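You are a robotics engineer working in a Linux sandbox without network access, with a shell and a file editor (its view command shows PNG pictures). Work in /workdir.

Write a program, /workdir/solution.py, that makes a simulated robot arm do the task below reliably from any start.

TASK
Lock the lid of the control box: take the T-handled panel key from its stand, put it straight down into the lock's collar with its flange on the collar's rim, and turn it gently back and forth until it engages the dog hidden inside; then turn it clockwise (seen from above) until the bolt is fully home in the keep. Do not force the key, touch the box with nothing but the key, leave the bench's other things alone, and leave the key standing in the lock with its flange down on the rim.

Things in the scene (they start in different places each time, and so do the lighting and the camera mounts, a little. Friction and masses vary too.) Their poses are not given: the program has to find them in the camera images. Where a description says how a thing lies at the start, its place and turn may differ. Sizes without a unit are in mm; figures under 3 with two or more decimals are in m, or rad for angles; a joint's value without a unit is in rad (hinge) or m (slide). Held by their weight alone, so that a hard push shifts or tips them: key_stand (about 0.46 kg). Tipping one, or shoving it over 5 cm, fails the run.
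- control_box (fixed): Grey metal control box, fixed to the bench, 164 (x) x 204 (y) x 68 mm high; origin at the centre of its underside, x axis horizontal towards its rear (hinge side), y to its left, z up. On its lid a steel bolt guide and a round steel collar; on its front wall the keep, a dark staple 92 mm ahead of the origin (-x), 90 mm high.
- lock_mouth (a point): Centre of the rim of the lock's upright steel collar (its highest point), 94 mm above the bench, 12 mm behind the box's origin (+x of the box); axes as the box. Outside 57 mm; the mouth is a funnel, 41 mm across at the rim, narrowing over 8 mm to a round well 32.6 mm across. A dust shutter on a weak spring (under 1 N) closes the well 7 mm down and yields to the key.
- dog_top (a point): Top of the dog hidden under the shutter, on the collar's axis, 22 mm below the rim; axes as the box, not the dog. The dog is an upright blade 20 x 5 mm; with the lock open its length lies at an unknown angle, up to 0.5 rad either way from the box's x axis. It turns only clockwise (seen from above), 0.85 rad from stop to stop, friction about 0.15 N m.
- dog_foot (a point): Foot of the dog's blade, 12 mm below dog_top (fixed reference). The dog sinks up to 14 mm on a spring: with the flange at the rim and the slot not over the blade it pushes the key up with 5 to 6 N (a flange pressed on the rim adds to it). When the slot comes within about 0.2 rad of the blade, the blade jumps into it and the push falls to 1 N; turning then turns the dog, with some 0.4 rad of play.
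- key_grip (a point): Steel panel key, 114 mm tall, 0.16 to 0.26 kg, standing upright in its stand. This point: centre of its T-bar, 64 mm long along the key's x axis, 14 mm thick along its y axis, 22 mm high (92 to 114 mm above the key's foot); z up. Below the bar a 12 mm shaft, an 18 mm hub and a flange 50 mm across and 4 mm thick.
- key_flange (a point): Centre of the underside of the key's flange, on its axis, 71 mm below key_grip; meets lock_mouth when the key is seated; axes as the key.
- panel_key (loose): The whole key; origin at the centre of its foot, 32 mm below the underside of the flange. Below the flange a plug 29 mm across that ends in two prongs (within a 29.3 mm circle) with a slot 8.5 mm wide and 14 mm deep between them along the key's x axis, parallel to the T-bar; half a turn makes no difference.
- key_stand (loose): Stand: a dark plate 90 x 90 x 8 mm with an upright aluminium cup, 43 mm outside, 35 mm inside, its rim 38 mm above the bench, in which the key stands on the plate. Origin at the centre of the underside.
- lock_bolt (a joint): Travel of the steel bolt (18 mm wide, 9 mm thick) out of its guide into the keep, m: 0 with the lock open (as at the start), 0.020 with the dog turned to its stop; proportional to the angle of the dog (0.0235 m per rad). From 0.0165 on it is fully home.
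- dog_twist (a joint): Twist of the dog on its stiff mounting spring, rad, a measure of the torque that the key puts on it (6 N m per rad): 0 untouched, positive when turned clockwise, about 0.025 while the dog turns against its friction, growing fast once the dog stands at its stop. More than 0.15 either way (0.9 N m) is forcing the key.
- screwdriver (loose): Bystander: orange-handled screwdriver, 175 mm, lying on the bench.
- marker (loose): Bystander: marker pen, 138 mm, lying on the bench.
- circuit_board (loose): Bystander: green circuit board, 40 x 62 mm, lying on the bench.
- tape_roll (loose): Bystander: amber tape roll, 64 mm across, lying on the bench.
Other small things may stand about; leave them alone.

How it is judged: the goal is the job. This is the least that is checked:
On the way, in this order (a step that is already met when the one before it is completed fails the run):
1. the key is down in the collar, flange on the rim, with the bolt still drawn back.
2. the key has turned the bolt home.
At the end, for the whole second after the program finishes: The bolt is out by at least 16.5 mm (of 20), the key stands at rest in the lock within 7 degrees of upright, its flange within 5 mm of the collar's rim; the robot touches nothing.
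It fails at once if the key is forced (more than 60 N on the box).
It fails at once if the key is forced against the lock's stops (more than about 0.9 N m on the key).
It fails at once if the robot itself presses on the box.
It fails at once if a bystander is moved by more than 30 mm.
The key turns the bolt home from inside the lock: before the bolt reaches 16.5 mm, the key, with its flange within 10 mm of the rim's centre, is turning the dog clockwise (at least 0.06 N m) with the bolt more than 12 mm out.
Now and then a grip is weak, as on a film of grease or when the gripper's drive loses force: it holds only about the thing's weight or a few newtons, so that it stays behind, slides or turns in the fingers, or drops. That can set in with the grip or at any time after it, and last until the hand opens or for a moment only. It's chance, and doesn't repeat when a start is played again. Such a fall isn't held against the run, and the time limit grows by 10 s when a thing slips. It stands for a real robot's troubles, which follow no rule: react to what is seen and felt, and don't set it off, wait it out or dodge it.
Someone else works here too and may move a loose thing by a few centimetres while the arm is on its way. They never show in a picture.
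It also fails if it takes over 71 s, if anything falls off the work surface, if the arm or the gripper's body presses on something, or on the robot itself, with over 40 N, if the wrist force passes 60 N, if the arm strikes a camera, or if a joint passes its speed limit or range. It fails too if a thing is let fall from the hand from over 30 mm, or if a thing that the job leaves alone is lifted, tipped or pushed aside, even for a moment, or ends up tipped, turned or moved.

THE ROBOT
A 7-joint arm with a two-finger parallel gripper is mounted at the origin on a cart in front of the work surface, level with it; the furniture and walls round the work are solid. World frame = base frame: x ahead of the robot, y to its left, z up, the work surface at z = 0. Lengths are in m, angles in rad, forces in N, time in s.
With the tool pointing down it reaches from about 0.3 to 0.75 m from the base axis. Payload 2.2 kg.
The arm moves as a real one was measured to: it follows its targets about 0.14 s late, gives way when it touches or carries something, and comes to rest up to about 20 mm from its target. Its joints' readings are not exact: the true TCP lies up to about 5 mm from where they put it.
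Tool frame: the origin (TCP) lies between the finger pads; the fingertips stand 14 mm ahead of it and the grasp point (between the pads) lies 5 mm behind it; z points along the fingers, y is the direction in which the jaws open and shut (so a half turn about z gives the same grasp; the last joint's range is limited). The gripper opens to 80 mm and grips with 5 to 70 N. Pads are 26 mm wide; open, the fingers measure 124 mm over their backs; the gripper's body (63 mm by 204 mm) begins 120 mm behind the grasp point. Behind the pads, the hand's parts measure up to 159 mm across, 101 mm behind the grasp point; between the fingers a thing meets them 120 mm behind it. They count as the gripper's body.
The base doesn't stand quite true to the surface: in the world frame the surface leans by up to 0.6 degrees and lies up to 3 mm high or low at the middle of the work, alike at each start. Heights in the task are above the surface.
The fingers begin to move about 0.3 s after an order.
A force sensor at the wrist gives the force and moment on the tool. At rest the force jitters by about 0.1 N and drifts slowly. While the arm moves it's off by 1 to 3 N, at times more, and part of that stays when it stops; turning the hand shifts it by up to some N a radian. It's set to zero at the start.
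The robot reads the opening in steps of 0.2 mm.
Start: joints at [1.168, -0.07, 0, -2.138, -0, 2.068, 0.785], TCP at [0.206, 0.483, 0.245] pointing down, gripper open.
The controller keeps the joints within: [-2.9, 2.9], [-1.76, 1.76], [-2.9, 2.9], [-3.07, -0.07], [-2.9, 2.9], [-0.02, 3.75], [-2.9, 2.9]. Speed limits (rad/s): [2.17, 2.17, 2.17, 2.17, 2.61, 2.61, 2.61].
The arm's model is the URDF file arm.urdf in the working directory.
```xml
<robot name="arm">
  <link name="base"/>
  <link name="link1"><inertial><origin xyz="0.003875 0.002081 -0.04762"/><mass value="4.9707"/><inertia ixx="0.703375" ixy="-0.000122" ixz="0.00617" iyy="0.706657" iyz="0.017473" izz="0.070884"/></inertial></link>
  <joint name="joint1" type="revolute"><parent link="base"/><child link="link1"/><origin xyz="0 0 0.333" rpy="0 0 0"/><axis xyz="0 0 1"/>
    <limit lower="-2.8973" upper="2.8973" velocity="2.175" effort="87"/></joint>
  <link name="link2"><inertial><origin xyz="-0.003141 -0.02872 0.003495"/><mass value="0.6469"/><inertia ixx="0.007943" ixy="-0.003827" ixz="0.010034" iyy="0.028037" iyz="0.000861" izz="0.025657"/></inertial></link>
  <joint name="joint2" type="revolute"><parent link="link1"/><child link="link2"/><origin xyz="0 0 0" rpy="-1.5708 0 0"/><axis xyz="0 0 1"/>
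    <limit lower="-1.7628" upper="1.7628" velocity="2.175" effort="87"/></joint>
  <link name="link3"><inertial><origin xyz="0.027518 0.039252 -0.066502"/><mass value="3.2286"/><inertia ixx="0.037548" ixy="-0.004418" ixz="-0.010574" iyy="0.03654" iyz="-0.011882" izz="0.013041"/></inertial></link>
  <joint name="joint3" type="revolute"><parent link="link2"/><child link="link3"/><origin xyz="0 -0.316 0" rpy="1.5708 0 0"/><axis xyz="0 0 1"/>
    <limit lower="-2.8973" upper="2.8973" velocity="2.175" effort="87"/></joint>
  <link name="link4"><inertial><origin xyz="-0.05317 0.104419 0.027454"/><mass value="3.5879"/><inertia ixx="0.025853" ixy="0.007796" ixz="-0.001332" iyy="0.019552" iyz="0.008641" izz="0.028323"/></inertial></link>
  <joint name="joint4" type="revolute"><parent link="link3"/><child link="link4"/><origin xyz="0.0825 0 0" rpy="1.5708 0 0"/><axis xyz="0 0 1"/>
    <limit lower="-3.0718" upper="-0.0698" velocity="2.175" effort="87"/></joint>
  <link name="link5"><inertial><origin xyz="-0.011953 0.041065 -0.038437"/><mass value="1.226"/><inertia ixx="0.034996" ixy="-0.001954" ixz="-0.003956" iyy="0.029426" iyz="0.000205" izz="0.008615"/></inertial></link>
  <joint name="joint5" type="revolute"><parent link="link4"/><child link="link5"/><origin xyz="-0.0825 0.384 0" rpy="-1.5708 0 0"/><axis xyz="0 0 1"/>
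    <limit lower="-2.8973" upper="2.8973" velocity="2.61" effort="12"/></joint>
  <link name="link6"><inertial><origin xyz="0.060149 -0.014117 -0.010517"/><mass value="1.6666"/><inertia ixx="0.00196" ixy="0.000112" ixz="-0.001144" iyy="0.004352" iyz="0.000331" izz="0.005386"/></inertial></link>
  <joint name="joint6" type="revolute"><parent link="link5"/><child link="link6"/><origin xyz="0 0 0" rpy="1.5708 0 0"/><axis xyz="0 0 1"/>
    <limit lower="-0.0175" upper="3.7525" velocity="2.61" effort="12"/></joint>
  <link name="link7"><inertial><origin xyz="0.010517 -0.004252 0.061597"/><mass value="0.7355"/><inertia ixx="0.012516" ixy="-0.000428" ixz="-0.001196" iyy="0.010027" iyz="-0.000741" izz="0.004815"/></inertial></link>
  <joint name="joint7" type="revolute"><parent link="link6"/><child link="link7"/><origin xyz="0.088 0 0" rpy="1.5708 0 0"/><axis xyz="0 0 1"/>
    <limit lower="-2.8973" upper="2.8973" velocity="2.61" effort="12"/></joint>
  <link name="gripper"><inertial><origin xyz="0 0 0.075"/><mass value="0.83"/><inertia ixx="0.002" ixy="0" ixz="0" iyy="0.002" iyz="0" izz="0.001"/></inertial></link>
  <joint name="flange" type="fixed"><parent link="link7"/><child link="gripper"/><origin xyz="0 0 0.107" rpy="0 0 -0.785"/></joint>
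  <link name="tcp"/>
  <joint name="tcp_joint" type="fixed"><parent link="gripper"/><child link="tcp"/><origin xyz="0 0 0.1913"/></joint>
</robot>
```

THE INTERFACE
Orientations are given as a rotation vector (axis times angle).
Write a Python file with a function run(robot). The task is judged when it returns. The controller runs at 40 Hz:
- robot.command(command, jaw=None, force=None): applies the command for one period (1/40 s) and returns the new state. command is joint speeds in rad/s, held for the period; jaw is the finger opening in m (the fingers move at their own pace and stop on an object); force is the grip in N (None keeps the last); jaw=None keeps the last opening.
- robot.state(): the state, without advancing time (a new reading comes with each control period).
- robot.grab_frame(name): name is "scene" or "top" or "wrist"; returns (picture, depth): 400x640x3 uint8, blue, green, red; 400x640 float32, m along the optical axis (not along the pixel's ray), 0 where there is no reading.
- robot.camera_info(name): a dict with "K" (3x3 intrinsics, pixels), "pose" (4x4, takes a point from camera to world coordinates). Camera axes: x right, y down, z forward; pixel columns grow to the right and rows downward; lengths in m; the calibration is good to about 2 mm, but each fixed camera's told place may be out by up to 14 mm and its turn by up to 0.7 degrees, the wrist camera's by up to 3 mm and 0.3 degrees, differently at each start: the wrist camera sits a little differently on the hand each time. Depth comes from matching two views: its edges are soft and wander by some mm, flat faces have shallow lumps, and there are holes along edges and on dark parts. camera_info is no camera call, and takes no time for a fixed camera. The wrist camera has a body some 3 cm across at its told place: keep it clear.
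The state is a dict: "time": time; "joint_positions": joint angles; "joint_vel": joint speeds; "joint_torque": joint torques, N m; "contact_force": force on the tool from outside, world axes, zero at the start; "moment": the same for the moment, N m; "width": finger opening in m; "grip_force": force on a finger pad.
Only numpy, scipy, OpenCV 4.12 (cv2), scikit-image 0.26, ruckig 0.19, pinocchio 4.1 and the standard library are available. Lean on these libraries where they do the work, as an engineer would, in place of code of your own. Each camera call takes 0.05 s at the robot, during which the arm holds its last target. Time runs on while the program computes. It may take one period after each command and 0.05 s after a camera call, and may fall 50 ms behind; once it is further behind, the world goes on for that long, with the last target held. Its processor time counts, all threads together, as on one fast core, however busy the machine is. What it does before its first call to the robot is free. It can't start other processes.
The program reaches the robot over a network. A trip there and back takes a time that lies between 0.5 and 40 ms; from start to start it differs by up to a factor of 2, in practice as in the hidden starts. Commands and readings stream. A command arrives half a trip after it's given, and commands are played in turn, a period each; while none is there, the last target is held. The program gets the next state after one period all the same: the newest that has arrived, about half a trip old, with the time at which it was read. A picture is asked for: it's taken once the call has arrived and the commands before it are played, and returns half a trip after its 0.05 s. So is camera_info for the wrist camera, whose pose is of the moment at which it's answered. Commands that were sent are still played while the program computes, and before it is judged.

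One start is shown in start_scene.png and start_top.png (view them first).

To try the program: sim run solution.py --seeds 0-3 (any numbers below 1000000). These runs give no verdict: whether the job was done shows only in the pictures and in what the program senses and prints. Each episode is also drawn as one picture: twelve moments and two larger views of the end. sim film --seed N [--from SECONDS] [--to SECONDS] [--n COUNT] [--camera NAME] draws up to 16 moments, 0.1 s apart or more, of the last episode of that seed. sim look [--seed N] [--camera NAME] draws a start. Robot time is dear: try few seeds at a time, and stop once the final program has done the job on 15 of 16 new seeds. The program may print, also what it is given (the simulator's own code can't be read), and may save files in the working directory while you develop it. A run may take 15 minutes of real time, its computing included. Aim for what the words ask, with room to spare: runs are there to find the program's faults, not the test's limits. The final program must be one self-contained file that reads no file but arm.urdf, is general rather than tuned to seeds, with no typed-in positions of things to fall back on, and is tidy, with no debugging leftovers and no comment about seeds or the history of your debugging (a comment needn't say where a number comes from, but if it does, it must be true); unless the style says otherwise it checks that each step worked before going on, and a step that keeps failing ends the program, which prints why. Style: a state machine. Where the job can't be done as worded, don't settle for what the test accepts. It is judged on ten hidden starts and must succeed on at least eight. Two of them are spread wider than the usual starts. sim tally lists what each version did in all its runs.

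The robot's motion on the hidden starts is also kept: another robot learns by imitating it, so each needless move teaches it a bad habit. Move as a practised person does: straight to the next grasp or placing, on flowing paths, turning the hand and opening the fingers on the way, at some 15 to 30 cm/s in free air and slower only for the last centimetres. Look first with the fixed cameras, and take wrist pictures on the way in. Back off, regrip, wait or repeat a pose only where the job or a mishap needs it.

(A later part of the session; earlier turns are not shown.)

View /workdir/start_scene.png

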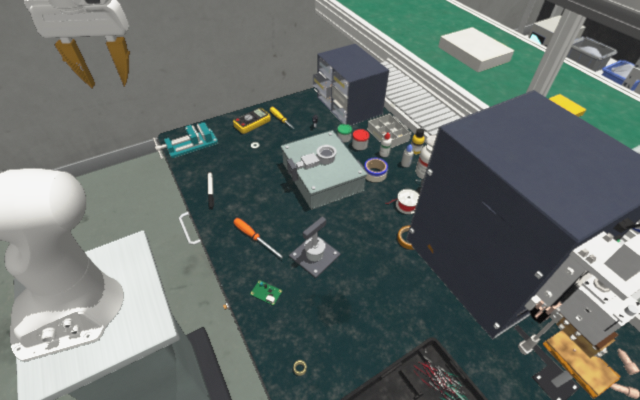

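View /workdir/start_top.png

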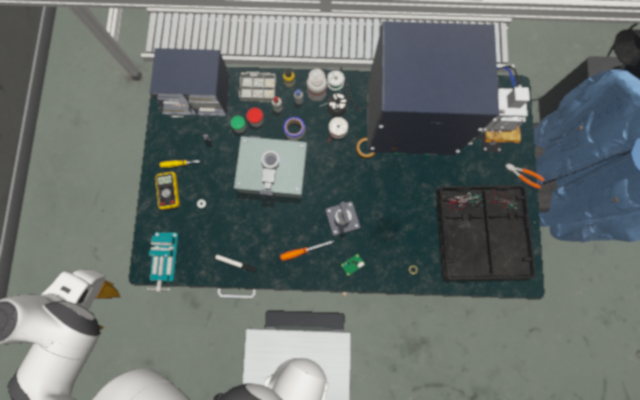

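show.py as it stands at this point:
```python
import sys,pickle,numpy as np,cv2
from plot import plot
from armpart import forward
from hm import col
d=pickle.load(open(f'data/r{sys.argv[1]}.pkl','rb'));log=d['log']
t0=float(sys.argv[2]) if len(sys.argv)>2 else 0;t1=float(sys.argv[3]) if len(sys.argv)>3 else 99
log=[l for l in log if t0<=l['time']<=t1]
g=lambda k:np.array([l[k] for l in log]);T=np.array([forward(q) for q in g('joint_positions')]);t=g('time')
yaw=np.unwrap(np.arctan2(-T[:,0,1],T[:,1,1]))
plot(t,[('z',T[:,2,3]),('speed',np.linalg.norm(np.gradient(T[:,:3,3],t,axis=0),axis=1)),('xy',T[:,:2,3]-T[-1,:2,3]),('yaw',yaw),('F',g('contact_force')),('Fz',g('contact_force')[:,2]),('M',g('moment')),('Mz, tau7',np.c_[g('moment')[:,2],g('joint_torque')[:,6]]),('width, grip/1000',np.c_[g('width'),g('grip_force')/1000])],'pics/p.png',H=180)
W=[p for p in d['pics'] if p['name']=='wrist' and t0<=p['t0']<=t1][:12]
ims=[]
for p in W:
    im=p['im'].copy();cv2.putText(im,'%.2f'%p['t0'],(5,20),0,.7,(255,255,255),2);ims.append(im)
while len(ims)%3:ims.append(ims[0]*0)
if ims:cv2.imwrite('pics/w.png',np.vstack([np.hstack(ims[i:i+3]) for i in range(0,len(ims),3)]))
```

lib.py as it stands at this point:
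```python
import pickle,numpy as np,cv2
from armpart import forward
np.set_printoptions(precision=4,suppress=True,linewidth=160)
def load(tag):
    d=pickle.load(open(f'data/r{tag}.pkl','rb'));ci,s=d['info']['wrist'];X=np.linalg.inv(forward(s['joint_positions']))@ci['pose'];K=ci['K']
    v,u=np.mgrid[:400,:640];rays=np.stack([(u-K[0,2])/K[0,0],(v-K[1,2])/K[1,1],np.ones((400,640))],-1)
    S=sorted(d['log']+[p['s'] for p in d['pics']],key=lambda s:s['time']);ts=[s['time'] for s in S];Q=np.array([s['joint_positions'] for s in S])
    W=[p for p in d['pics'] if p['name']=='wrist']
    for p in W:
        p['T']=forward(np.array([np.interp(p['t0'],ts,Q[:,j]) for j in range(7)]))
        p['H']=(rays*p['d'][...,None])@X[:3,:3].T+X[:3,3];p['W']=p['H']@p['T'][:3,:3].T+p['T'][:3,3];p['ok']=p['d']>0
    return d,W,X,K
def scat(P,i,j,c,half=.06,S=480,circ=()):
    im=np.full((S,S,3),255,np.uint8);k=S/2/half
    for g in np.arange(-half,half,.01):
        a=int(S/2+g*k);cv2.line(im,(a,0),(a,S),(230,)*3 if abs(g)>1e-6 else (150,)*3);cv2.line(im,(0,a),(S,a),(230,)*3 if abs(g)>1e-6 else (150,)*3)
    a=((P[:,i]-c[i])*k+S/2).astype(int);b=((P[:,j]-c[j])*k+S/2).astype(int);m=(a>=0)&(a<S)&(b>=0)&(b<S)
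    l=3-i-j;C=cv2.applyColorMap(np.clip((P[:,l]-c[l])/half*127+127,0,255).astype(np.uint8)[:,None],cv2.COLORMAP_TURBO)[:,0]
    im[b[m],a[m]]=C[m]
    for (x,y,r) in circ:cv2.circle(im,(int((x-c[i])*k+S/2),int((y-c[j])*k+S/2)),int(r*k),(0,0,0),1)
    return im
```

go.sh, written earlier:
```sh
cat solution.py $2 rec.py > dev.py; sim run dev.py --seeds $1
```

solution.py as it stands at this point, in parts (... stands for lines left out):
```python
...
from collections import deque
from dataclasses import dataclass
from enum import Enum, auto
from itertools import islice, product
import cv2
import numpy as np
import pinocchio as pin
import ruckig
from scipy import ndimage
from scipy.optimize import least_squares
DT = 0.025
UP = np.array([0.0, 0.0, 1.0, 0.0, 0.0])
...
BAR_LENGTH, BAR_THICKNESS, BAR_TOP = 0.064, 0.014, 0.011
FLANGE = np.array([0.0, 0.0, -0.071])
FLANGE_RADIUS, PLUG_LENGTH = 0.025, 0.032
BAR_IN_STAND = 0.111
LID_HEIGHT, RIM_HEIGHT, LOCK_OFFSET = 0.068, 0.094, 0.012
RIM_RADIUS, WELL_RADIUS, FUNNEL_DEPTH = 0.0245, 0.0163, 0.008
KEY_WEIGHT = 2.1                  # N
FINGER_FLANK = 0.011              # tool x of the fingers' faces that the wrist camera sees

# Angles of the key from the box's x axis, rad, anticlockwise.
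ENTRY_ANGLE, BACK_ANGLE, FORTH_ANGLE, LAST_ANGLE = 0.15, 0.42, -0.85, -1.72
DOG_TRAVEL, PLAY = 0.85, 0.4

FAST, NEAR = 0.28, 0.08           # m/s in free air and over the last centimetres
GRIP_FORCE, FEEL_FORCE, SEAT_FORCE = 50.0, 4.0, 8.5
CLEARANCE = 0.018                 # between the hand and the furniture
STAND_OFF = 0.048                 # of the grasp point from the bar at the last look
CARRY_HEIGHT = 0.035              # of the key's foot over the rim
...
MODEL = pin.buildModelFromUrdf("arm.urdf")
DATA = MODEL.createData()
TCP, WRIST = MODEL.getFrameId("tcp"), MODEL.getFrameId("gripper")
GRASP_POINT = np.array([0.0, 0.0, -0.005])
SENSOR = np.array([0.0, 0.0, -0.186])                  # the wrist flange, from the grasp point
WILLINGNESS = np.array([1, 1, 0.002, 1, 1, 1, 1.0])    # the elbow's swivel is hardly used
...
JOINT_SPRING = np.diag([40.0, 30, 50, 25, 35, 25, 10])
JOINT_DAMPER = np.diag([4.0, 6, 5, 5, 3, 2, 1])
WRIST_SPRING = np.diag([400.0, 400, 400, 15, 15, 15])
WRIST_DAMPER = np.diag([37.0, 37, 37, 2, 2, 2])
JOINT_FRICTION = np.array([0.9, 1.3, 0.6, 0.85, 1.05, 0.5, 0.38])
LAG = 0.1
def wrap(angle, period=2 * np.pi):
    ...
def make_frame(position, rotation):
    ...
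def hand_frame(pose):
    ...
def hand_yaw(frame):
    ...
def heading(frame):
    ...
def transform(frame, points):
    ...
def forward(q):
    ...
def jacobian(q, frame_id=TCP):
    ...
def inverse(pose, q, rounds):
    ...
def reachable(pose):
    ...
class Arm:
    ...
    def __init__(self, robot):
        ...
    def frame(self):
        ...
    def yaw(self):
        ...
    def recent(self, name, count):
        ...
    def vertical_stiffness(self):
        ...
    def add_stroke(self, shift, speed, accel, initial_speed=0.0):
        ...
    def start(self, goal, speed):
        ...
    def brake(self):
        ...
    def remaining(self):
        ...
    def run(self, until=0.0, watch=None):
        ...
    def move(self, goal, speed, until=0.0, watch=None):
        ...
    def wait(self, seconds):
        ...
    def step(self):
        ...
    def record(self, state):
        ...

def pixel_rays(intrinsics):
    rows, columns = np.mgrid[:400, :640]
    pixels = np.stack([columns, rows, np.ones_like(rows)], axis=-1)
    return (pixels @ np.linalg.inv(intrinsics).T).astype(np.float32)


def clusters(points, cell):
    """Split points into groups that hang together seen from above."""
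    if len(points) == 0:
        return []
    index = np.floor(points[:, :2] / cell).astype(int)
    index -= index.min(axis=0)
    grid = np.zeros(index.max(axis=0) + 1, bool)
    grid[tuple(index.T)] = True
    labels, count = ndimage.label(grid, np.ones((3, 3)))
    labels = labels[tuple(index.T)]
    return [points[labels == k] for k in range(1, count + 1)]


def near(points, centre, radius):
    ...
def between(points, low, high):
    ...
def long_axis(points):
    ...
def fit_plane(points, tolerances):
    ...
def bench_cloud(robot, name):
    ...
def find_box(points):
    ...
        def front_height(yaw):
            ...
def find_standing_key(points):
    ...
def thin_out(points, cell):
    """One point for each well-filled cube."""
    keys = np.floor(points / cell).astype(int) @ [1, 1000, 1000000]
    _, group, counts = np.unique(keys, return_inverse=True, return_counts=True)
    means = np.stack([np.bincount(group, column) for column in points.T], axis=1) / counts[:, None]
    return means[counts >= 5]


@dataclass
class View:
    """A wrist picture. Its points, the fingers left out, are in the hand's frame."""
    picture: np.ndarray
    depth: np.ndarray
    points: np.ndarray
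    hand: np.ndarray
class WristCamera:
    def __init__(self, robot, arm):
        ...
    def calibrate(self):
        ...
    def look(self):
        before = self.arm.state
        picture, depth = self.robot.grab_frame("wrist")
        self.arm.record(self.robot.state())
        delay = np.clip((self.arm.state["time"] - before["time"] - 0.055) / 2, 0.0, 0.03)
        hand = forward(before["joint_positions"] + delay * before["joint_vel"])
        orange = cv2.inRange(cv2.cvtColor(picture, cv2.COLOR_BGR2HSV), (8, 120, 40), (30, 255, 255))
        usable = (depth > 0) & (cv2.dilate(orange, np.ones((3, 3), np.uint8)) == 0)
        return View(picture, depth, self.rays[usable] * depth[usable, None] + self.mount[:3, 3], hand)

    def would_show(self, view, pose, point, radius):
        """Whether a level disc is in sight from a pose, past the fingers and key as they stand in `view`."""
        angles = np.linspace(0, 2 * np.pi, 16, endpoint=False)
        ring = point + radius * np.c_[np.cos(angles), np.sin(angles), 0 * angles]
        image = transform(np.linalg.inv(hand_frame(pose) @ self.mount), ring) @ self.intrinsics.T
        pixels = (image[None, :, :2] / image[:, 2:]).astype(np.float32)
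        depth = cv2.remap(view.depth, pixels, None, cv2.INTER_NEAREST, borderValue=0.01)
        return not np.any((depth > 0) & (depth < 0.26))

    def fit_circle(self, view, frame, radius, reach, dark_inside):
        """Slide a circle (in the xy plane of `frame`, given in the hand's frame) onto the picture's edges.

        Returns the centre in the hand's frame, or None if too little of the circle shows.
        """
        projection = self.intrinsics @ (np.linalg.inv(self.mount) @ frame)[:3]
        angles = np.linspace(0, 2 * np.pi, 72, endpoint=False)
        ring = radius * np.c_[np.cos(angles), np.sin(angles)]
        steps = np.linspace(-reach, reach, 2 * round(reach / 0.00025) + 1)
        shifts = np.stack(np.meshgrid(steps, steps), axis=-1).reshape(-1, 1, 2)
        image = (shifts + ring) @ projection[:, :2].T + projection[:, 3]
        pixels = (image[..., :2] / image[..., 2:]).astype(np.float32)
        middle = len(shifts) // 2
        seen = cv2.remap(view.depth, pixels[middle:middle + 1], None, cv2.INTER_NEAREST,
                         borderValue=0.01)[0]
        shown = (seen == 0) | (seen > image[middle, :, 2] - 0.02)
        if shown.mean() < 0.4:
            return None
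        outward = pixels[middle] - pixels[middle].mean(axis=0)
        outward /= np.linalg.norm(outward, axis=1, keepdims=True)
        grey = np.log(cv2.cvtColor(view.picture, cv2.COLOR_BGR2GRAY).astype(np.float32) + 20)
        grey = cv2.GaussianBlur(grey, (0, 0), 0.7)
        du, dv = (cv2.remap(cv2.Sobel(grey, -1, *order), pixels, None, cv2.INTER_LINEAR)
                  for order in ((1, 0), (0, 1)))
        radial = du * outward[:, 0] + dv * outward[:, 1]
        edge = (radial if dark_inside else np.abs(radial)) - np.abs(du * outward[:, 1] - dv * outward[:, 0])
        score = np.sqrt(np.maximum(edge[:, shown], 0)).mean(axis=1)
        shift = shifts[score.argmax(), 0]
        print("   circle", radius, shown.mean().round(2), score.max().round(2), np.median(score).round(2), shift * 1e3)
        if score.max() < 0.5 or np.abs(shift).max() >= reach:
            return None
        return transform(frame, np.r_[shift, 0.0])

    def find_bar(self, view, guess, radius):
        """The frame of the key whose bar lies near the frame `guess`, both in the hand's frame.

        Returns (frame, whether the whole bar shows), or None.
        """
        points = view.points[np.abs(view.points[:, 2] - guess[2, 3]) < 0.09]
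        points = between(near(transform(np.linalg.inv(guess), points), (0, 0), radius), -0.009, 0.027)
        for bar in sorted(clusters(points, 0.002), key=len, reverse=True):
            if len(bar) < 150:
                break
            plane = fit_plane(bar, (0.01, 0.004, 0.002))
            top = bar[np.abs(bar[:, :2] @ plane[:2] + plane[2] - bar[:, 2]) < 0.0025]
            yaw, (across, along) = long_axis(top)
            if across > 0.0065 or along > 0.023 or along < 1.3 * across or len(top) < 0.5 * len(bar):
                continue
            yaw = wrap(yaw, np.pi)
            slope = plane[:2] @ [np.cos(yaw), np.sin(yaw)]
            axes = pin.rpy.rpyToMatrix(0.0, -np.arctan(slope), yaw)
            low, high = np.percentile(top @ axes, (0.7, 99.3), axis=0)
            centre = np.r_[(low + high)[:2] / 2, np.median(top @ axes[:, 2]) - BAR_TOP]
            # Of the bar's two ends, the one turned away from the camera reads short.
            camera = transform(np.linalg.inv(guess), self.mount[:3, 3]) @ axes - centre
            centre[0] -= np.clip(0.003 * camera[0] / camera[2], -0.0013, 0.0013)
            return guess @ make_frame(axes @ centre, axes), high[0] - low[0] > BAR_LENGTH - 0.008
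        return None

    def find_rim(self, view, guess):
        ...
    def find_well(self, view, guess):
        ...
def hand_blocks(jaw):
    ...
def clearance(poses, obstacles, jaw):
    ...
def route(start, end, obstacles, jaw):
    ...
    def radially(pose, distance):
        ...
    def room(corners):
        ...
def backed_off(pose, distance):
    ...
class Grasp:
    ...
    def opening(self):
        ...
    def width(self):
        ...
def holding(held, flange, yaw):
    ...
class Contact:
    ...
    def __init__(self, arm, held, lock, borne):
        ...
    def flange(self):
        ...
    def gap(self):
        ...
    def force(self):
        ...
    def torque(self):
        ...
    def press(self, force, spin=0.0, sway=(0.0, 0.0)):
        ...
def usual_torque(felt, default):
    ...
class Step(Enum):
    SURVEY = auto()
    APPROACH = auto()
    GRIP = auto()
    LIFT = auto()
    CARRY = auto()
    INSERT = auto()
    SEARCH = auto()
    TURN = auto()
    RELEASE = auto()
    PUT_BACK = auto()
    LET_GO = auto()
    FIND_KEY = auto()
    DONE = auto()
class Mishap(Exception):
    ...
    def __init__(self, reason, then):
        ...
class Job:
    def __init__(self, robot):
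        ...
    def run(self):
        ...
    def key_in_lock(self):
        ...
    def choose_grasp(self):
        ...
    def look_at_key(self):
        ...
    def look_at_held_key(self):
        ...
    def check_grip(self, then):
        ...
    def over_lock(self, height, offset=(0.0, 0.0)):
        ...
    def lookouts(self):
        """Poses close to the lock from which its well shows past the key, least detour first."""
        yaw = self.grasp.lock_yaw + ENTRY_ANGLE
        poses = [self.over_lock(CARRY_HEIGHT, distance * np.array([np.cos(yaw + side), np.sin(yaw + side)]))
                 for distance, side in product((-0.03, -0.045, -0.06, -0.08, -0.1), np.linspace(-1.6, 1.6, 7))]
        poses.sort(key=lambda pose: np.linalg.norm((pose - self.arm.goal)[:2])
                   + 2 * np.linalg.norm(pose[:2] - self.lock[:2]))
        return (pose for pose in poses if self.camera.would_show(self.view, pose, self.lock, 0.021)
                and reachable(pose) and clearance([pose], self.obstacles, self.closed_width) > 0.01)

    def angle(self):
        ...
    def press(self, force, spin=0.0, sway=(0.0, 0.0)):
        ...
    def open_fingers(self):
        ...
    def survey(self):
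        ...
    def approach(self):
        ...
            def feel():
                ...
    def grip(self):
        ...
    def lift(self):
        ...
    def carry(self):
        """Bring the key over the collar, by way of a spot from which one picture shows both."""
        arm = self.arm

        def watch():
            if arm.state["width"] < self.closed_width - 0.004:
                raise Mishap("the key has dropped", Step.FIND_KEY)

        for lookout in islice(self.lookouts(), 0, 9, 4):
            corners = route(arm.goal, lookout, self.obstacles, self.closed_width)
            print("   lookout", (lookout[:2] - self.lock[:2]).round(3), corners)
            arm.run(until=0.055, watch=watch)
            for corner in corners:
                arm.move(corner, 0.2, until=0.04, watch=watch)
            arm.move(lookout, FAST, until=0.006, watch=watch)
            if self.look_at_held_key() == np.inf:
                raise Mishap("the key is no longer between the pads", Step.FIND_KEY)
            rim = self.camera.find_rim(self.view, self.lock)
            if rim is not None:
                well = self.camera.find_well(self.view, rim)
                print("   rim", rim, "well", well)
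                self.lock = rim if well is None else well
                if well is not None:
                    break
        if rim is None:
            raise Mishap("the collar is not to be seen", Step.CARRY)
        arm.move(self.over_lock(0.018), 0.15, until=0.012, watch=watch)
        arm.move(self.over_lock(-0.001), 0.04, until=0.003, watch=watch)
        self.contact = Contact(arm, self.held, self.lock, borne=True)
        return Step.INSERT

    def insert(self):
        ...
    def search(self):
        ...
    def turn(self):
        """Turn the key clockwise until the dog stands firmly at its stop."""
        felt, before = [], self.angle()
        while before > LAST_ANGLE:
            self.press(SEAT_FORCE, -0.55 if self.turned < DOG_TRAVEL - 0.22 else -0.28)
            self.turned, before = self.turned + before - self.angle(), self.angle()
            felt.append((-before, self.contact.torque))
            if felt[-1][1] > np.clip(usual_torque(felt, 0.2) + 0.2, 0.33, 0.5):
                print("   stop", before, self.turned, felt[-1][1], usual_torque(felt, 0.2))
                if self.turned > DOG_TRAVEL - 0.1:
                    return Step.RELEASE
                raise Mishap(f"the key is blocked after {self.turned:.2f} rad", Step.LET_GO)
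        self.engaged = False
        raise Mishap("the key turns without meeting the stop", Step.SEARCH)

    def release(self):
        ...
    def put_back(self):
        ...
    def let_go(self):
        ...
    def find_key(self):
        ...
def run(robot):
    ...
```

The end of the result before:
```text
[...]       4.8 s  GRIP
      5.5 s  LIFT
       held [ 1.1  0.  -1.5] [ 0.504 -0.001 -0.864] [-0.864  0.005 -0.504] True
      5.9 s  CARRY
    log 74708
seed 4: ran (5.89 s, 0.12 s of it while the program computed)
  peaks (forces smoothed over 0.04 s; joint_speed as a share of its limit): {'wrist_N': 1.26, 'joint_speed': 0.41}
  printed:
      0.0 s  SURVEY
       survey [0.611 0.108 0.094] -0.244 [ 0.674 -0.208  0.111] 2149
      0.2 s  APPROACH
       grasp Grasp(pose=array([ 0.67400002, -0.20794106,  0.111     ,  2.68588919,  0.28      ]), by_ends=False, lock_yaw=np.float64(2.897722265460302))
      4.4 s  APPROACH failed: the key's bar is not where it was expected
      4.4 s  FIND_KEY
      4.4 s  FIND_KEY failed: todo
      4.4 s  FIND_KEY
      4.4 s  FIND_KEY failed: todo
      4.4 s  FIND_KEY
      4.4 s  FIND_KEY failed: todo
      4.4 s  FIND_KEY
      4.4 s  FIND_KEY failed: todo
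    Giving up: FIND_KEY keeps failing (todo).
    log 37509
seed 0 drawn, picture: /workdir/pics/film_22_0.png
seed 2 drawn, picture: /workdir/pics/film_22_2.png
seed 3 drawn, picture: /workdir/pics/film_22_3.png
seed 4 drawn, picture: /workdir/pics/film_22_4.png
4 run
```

```bash
cd /workdir; wc -l solution.py; grep -n "^def \|^class " solution.py | wc -l; python3 show.py 74708; cp pics/w.png pics/w0.png; python3 show.py 37509
```

View /workdir/pics/w0.png

View /workdir/pics/w.png

View /workdir/pics/film_22_3.png

```text
964 solution.py
35
```

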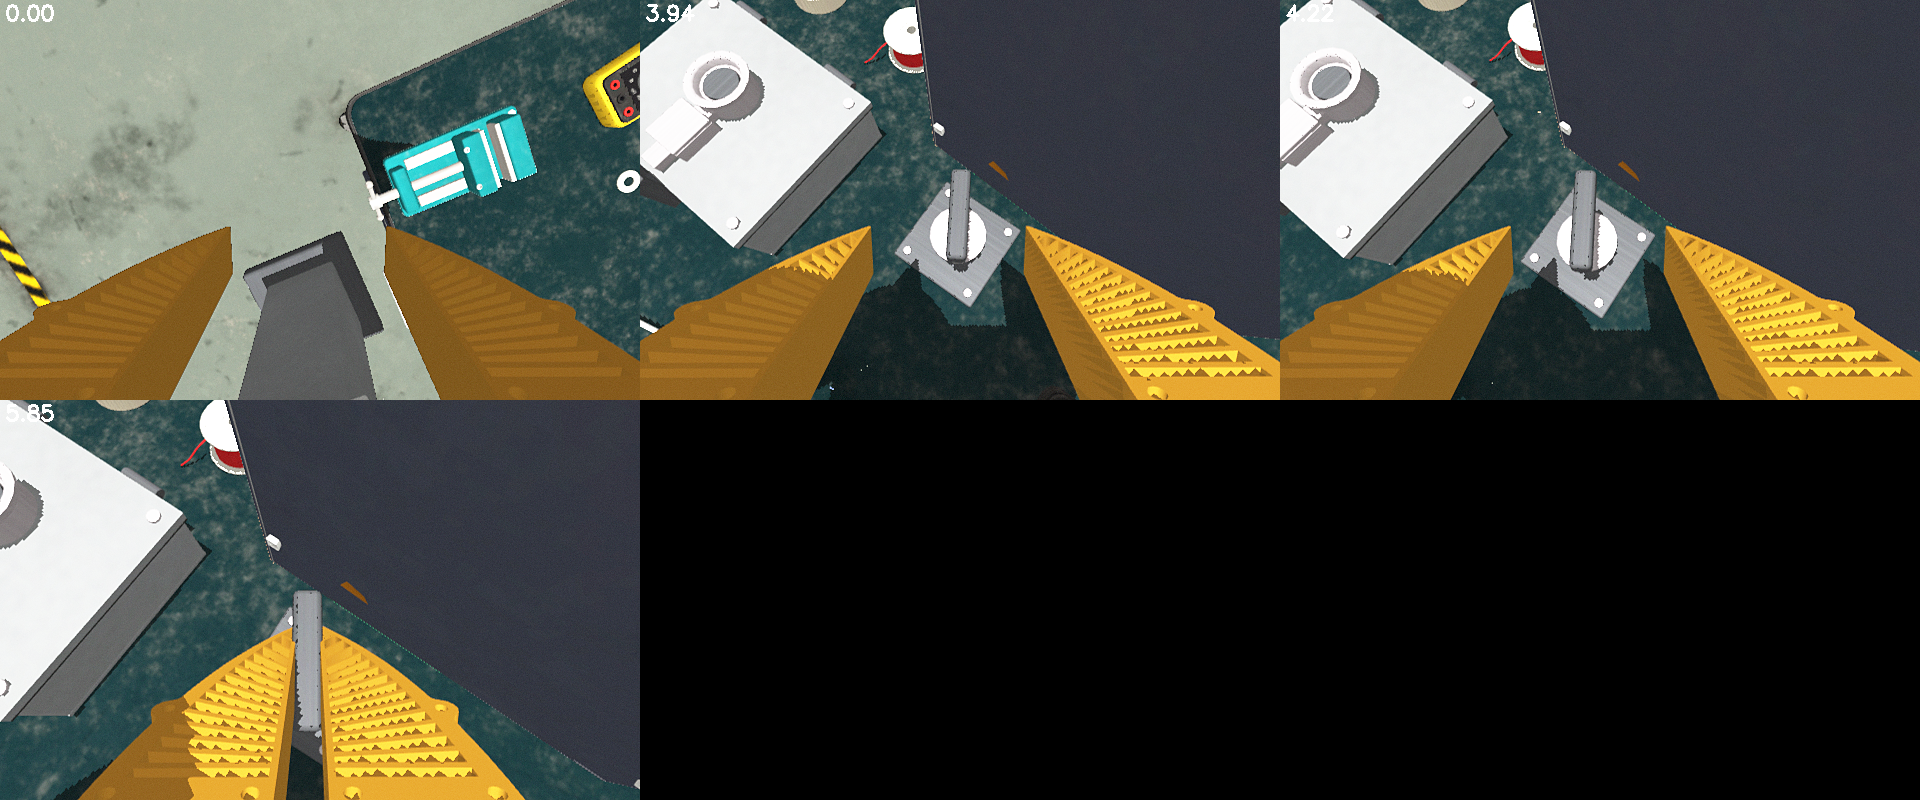

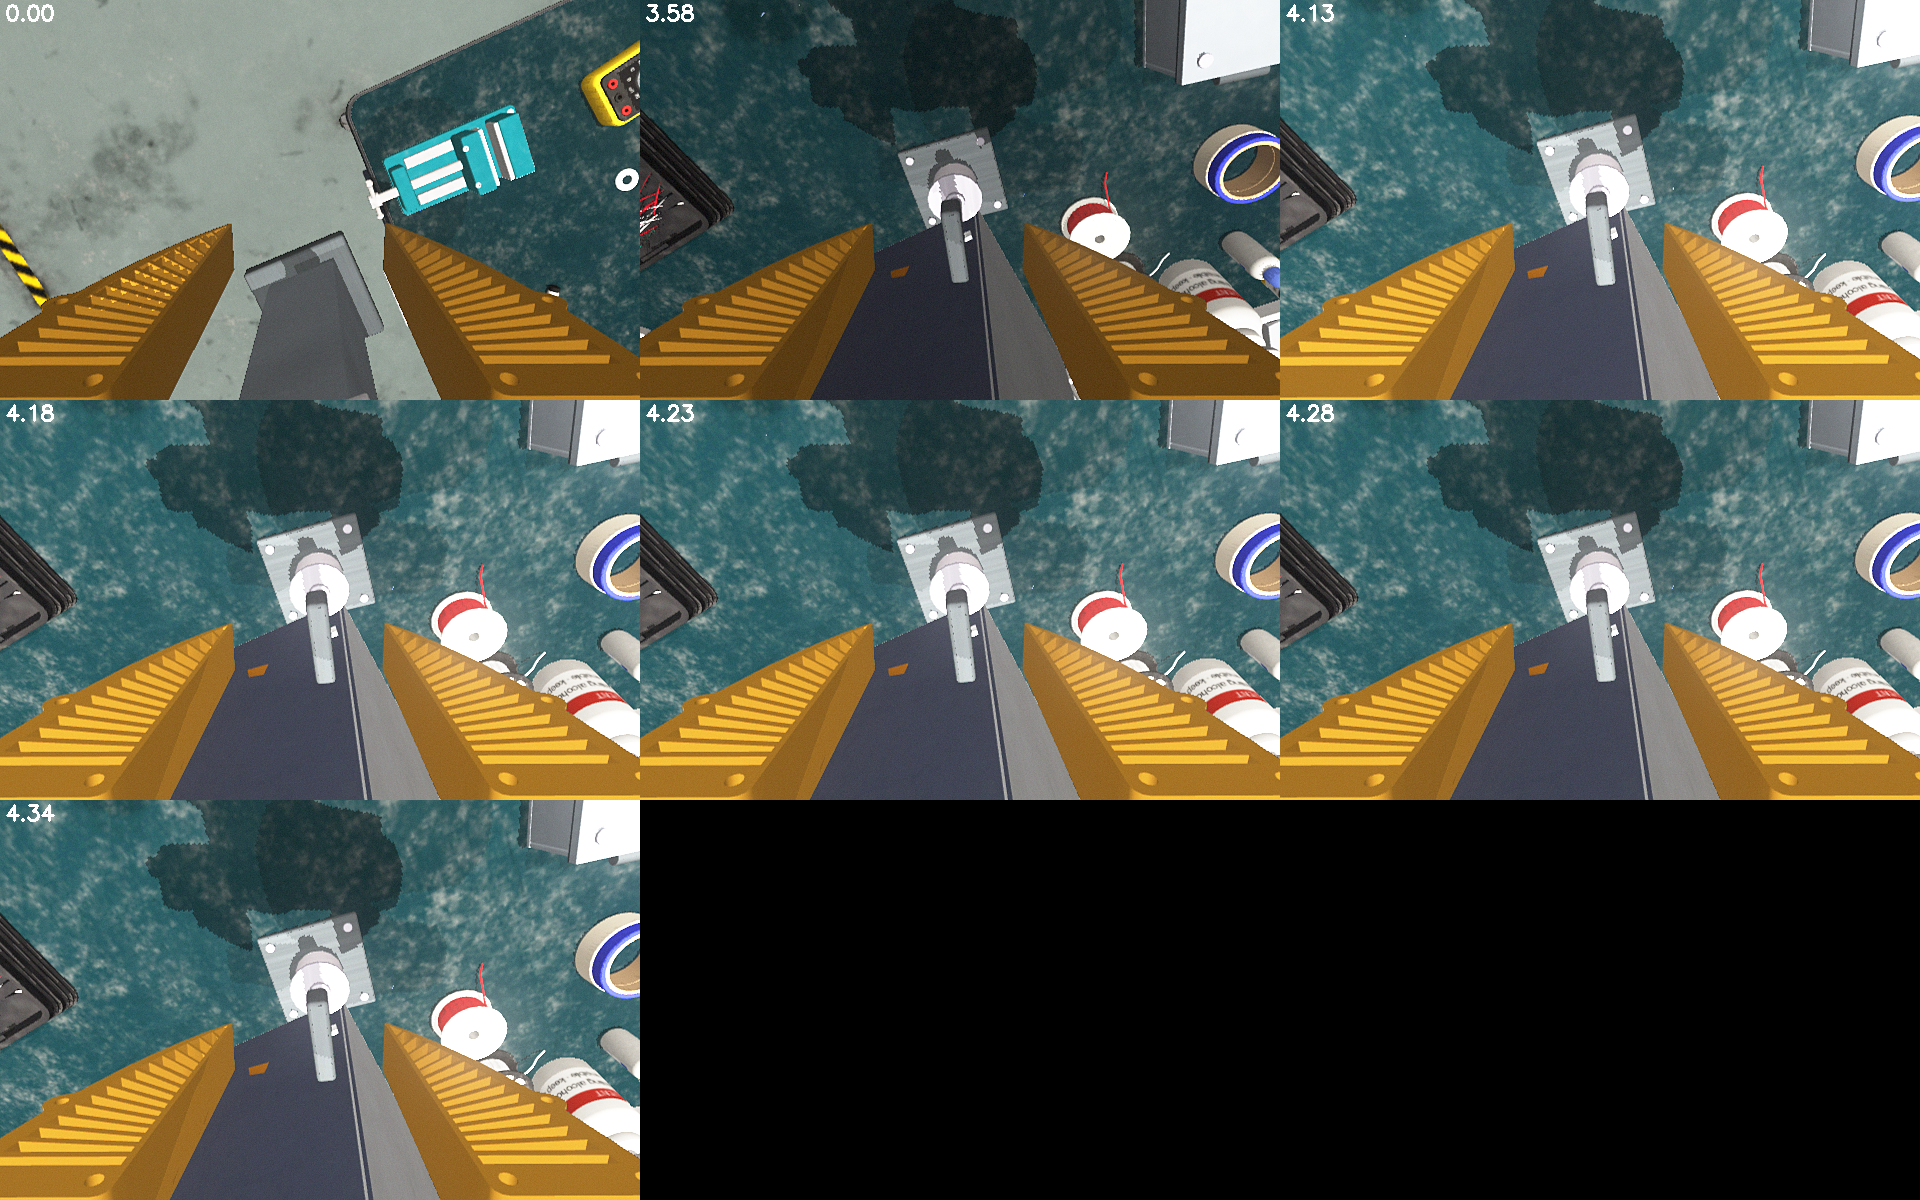

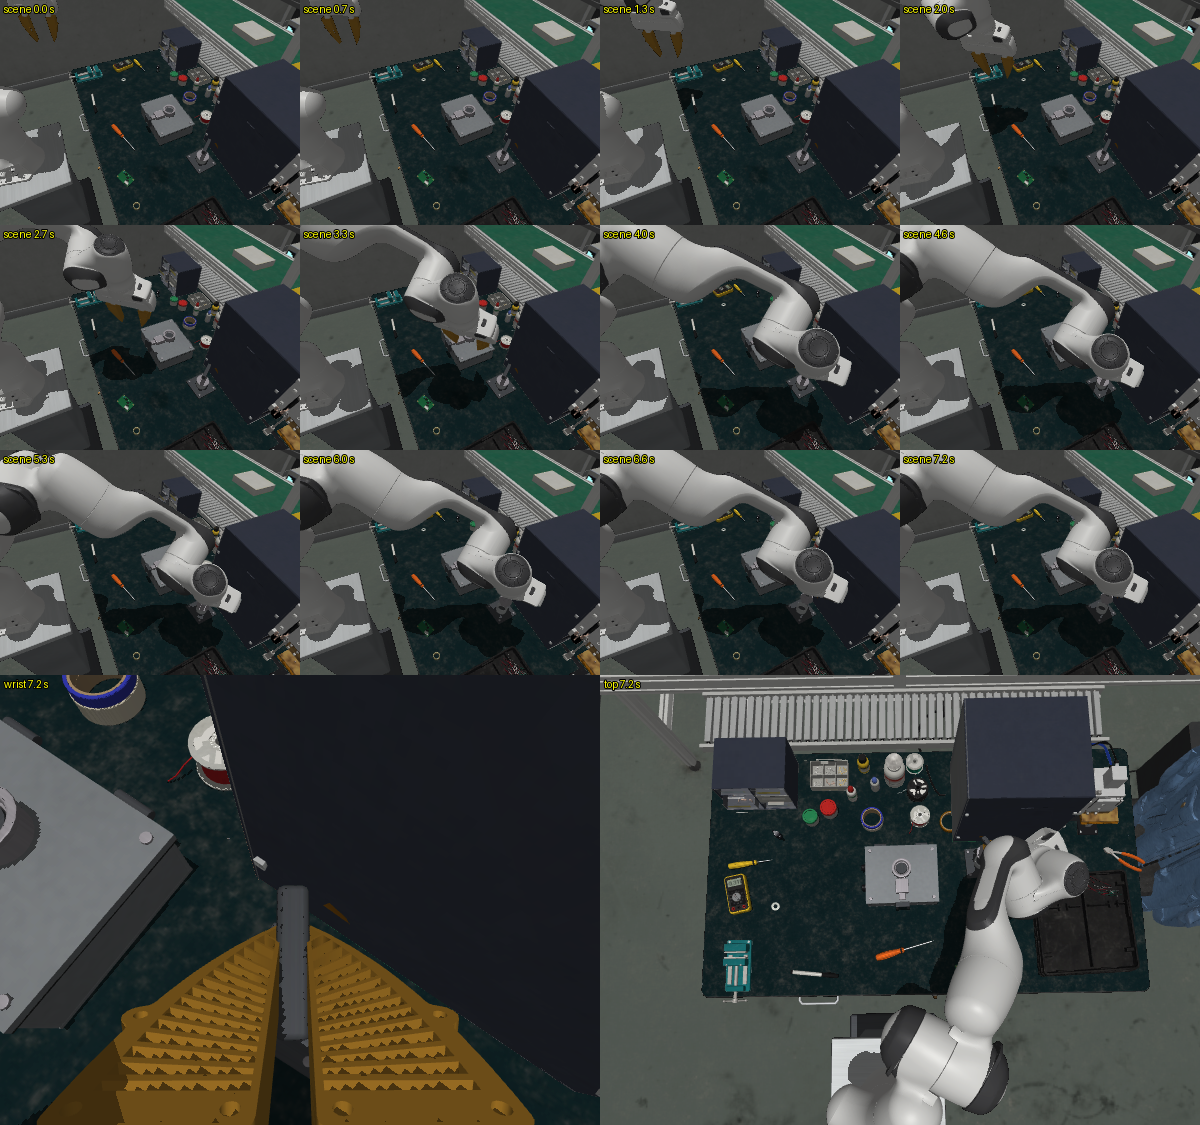

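```bash
cd /workdir; python3 - <<'E'
s=open('solution.py').read()
s=s.replace('''def clusters(points, cell):
    """Split points into groups that hang together seen from above."""''','''def clusters(points, cell, broad=False):
    """Split points into groups that hang together seen from above; `broad` drops thin parts such as walls."""''')
s=s.replace('''    labels, count = ndimage.label(grid, np.ones((3, 3)))''','''    if broad:
        grid = ndimage.binary_dilation(ndimage.binary_erosion(grid, np.ones((3, 3))), np.ones((5, 5)))
    labels, count = ndimage.label(grid, np.ones((3, 3)))''')
s=s.replace("clusters(points, 0.002)","clusters(points, 0.002, broad=True)")
s=s.replace("    depth: np.ndarray\n    points","    depth: np.ndarray\n    fingers: np.ndarray\n    points")
s=s.replace('''        usable = (depth > 0) & (cv2.dilate(orange, np.ones((3, 3), np.uint8)) == 0)
        return View(picture, depth, self.rays[usable] * depth[usable, None] + self.mount[:3, 3], hand)
''','''        fingers = cv2.dilate(orange * (depth < 0.22), np.ones((3, 3), np.uint8)) > 0
        usable = (depth > 0) & ~fingers
        return View(picture, depth, fingers, self.rays[usable] * depth[usable, None] + self.mount[:3, 3], hand)
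''')
a=s.index("    def would_show(");b=s.index("    def fit_circle(")
s=s[:a]+'''    def would_show(self, view, held, pose, point, radius):
        """Whether a level disc is in sight from a pose, past the fingers and key as they stand in `view`."""
        angles = np.linspace(0, 2 * np.pi, 16, endpoint=False)
        ring = point + radius * np.c_[np.cos(angles), np.sin(angles), 0 * angles]
        image = transform(np.linalg.inv(hand_frame(pose) @ self.mount), ring) @ self.intrinsics.T
        u, v = (image[:, :2] / image[:, 2:]).astype(int).T
        if min(u.min(), v.min()) < 20 or u.max() > 620 or v.max() > 380:
            return False
        seen = transform(np.linalg.inv(held), self.rays[v, u] * view.depth[v, u, None] + self.mount[:3, 3])
        return not view.fingers[v, u].any() and len(between(near(seen, (0, 0), 0.035), -0.075, 0.02)) == 0

'''+s[b:]
s=s.replace("self.camera.would_show(self.view, pose,","self.camera.would_show(self.view, self.held, pose,")
s=s.replace("(-0.03, -0.045, -0.06, -0.08, -0.1), np.linspace(-1.6, 1.6, 7))","(-0.03, -0.045, -0.06, -0.08, -0.11, -0.14), np.linspace(-1.6, 1.6, 7))")
s=s.replace("        for lookout in islice(","        rim = None\n        for lookout in islice(")
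s=s.replace("0.15, 0.42, -0.85, -1.72","0.15, 0.42, -0.95, -1.78").replace("while before > LAST_ANGLE:","while before > LAST_ANGLE - 0.05:")
open('solution.py','w').write(s)
E
sh go.sh 3,4,6,7
```

```text
seed 3: ran (7.42 s, 0.16 s of it while the program computed)
  peaks (forces smoothed over 0.04 s; joint_speed as a share of its limit): {'wrist_N': 3.21, 'joint_speed': 0.38}
  printed:
      0.0 s  SURVEY
       survey [ 0.622 -0.05   0.094] 0.041 [ 0.661 -0.285  0.111] 1760
      0.2 s  APPROACH
       grasp Grasp(pose=array([ 0.66087734, -0.28526632,  0.111     ,  0.68629632, -0.52      ]), by_ends=False, lock_yaw=np.float64(3.1826014863172976))
       key [ 0.6569 -0.284   0.112 ] -2.522 [0.005 0.004] True
       key [ 0.6573 -0.2841  0.1119] -2.519 [0.004 0.003] True
      4.8 s  GRIP
      5.5 s  LIFT
       held [ 1.1  0.  -1.5] [ 0.504 -0.001 -0.864] [-0.864  0.005 -0.504] True
      5.9 s  CARRY
      5.9 s  CARRY failed: the collar is not to be seen
      5.9 s  CARRY
      5.9 s  CARRY failed: the collar is not to be seen
      5.9 s  CARRY
      5.9 s  CARRY failed: the collar is not to be seen
      5.9 s  CARRY
      5.9 s  CARRY failed: the collar is not to be seen
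    Giving up: CARRY keeps failing (the collar is not to be seen).
    log 74708
seed 4: ran (5.25 s, 0.24 s of it while the program computed)
  peaks (forces smoothed over 0.04 s; joint_speed as a share of its limit): {'wrist_N': 1.27, 'joint_speed': 0.41}
  printed:
      0.0 s  SURVEY
       survey [0.611 0.108 0.094] -0.244 [ 0.674 -0.208  0.111] 2149
      0.2 s  APPROACH
       grasp Grasp(pose=array([ 0.67400002, -0.20794106,  0.111     ,  2.68588919,  0.28      ]), by_ends=False, lock_yaw=np.float64(2.897722265460302))
       key [ 0.6968 -0.2066  0.1099] 2.802 [-0.013  0.004] True
      3.6 s  APPROACH failed: no grasp keeps the hand clear of the furniture
      3.6 s  FIND_KEY
      3.6 s  FIND_KEY failed: todo
      3.6 s  FIND_KEY
      3.6 s  FIND_KEY failed: todo
      3.6 s  FIND_KEY
      3.6 s  FIND_KEY failed: todo
      3.6 s  FIND_KEY
      3.6 s  FIND_KEY failed: todo
    Giving up: FIND_KEY keeps failing (todo).
    log 37509
seed 6: ran (18.44 s, 0.05 s of it while the program computed)
  peaks (forces smoothed over 0.04 s; joint_speed as a share of its limit): {'wrist_N': 9.59, 'joint_speed': 0.51}
  printed:
      0.0 s  SURVEY
       survey [0.612 0.037 0.094] -0.242 [ 0.616 -0.293  0.111] 1832
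      0.2 s  APPROACH
       grasp Grasp(pose=array([ 0.61640274, -0.29346822,  0.111     ,  0.31620848, -0.15      ]), by_ends=False, lock_yaw=np.float64(2.9000121845236073))
       key [ 0.6195 -0.2924  0.1153] -2.835 [-0.001 -0.   ] True
       key [ 0.6182 -0.2932  0.1151] -2.84 [-0.001 -0.   ] True
      4.5 s  GRIP
      5.3 s  LIFT
       circle 0.025 0.43 0.75 0.26 [-0.25  0.  ]
       held [ 1.3 -0.1 -0.8] [ 0.155  0.    -0.988] [-0.988 -0.007 -0.155] True
      5.7 s  CARRY
       lookout [-0.006 -0.06 ] [array([ 0.56403727, -0.26753011,  0.2309297 ,  0.3013474 , -0.15      ])]
       circle 0.025 0.42 0.82 0.31 [0.5 0. ]
       held [ 0.7  0.1 -0.9] [ 0.156  0.    -0.988] [-0.988 -0.008 -0.156] True
       circle 0.0163 1.0 1.52 0.4 [-0.25  0.25]
       rim [0.61721859 0.03575745 0.09622526] well [0.61696859 0.03600745 0.09622526]
      9.4 s  INSERT
       caught 0.0232 [ 0.0009 -0.0014  0.0232]
       freed 0.3 0.0212 [ 0.0029 -0.0011  0.0212]
       seated 0.0001 [ 0.0019 -0.0005  0.0001]
     11.2 s  SEARCH
       engaged -1 -0.4249817068257329 0.1270876820605225 0.013816279815327653
     13.5 s  TURN
       stop -1.3686757449741112 0.9436940381483783 0.3460761738728457 0.12485963738731368
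     15.6 s  RELEASE
       key [0.6168 0.0355 0.1672] -1.417 [0.   0.01] True
       final gap -4.8725345276889875e-06
    The bolt is home and the key stands in the lock.
    log 48704
seed 7: ran (16.69 s, 0.05 s of it while the program computed)
  peaks (forces smoothed over 0.04 s; joint_speed as a share of its limit): {'wrist_N': 8.16, 'joint_speed': 0.45}
  printed:
      0.0 s  SURVEY
       survey [0.626 0.17  0.094] -0.171 [ 0.565 -0.267  0.111] 1940
      0.2 s  APPROACH
       grasp Grasp(pose=array([ 0.56498469, -0.26655332,  0.111     ,  0.27490083,  0.        ]), by_ends=False, lock_yaw=np.float64(2.9701804205557147))
       key [ 0.5775 -0.2655  0.1121] -2.875 [0.004 0.001] True
       key [ 0.5767 -0.2657  0.1121] -2.875 [-0. -0.] True
      4.4 s  GRIP
      5.1 s  LIFT
       circle 0.025 0.64 0.97 0.39 [0.   0.25]
       held [ 0.2  0.  -0.8] [ 0.008  0.    -1.   ] [-1.    -0.001 -0.008] True
      5.6 s  CARRY
       lookout [ 0.021 -0.04 ] []
       circle 0.025 0.64 0.59 0.24 [-0.25  0.75]
       held [ 0.8  0.5 -0.8] [ 0.01  0.   -1.  ] [-1.    -0.004 -0.01 ] True
       circle 0.0163 1.0 1.47 0.42 [0. 0.]
       rim [0.6350318  0.16708199 0.09306862] well [0.6350318  0.16708199 0.09306862]
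      8.9 s  INSERT
       seated 0.0008 [-0.      0.0004  0.0008]
     10.3 s  SEARCH
       engaged -1 0.06510358745858502 0.1230717349496108 0.03469421328190072
     11.7 s  TURN
       stop -0.8840646189468551 0.9491682064054401 0.4403073152946556 0.22116047692916457
     13.9 s  RELEASE
       key [0.6346 0.1675 0.1645] -0.875 [-0.005  0.011] True
       final gap 0.00040561001721127476
    The bolt is home and the key stands in the lock.
    log 92209
seed 3 drawn, picture: /workdir/pics/film_26_3.png
seed 4 drawn, picture: /workdir/pics/film_26_4.png
seed 6 drawn, picture: /workdir/pics/film_26_6.png
seed 7 drawn, picture: /workdir/pics/film_26_7.png
4 run
```

```bash
cd /workdir; cat > a11.py <<'E'
from lib import *
import solution as S
ims=[]
for tag in('74708','37509','48704'):
    d,W,X,K=load(tag);p=W[1];P=p['W'][p['ok']&(p['im'][...,2].astype(int)-p['im'][...,0]<20)];P=P[(P[:,2]>.05)&(P[:,0]>.6)]
    C=P[(P[:,0]>.7)&(P[:,1]<-.23)&(P[:,2]>.06)];print(tag,np.percentile(C[:,0],[10,50,90]),len(C))
    ims.append(scat(P[P[:,2]<.16],0,1,[.7,-.25,.1],half=.12,S=600))
cv2.imwrite('pics/z.png',np.hstack(ims))
E
python3 a11.py
cat > replay.py <<'E'
import pickle,sys,numpy as np,solution as S
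class R:
    def __init__(s,tag):s.d=pickle.load(open(f'data/r{tag}.pkl','rb'));s.i=0;s.st=s.d['info']['wrist'][1];s.k=0
    def state(s):return s.st
    def camera_info(s,n):return s.d['info'][n][0]
    def grab_frame(s,n):
        p=s.d['pics'][s.k];assert p['name']==n;s.k+=1;s.st=p['s'];return p['im'],p['d']
    def command(s,c,jaw=None,force=None):
        s.st=s.d['log'][s.i];s.i+=1;return s.st
E
cat > a12.py <<'E'
from replay import *
j=S.Job(R('74708'));j.survey();j.approach();j.grip();j.lift()
yaw=j.grasp.lock_yaw+S.ENTRY_ANGLE
for d in(-0.03, -0.045, -0.06, -0.08, -0.11, -0.14):
  print(d,[(int(j.camera.would_show(j.view,j.held,p,j.lock,.021)),int(S.reachable(p)),round(float(S.clearance([p],j.obstacles,.012)),3)) for p in[j.over_lock(S.CARRY_HEIGHT,d*np.array([np.cos(yaw+s),np.sin(yaw+s)])) for s in np.linspace(-1.6,1.6,7)]])
E
python3 a12.py
```

View /workdir/pics/z.png

```text
74708 [0.7187 0.7196 0.7206] 81256
37509 [0.7223 0.7234 0.7246] 13849
48704 [0.7194 0.7203 0.7214] 41009
   survey [ 0.622 -0.05   0.094] 0.041 [ 0.661 -0.285  0.111] 1760
   grasp Grasp(pose=array([ 0.66087734, -0.28526632,  0.111     ,  0.68629632, -0.52      ]), by_ends=False, lock_yaw=np.float64(3.1826014863172976))
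   key [ 0.6569 -0.284   0.112 ] -2.522 [0.005 0.004] True
   key [ 0.6573 -0.2841  0.1119] -2.519 [0.004 0.003] True
   held [ 1.1  0.  -1.5] [ 0.504 -0.001 -0.864] [-0.864  0.005 -0.504] True
-0.03 [(0, 0, 0.035), (0, 0, 0.039), (0, 0, 0.05), (0, 0, 0.065), (0, 0, 0.081), (0, 0, 0.092), (0, 1, 0.095)]
-0.045 [(0, 0, 0.02), (0, 0, 0.026), (0, 0, 0.043), (0, 0, 0.066), (0, 0, 0.088), (0, 0, 1.0), (0, 1, 1.0)]
-0.06 [(0, 0, 0.006), (0, 0, 0.013), (0, 0, 0.037), (0, 0, 0.068), (0, 0, 1.0), (0, 0, 1.0), (0, 1, 1.0)]
-0.08 [(0, 0, 0.0), (0, 0, 0.001), (1, 0, 0.03), (0, 0, 0.071), (1, 0, 1.0), (0, 0, 1.0), (0, 1, 1.0)]
-0.11 [(0, 0, 0.0), (1, 0, 0.0), (1, 0, 0.016), (1, 0, 0.074), (1, 0, 1.0), (1, 0, 1.0), (0, 1, 1.0)]
-0.14 [(1, 0, 0.0), (1, 0, 0.0), (1, 0, 0.009), (1, 0, 0.082), (1, 0, 1.0), (1, 0, 1.0), (0, 1, 1.0)]
```

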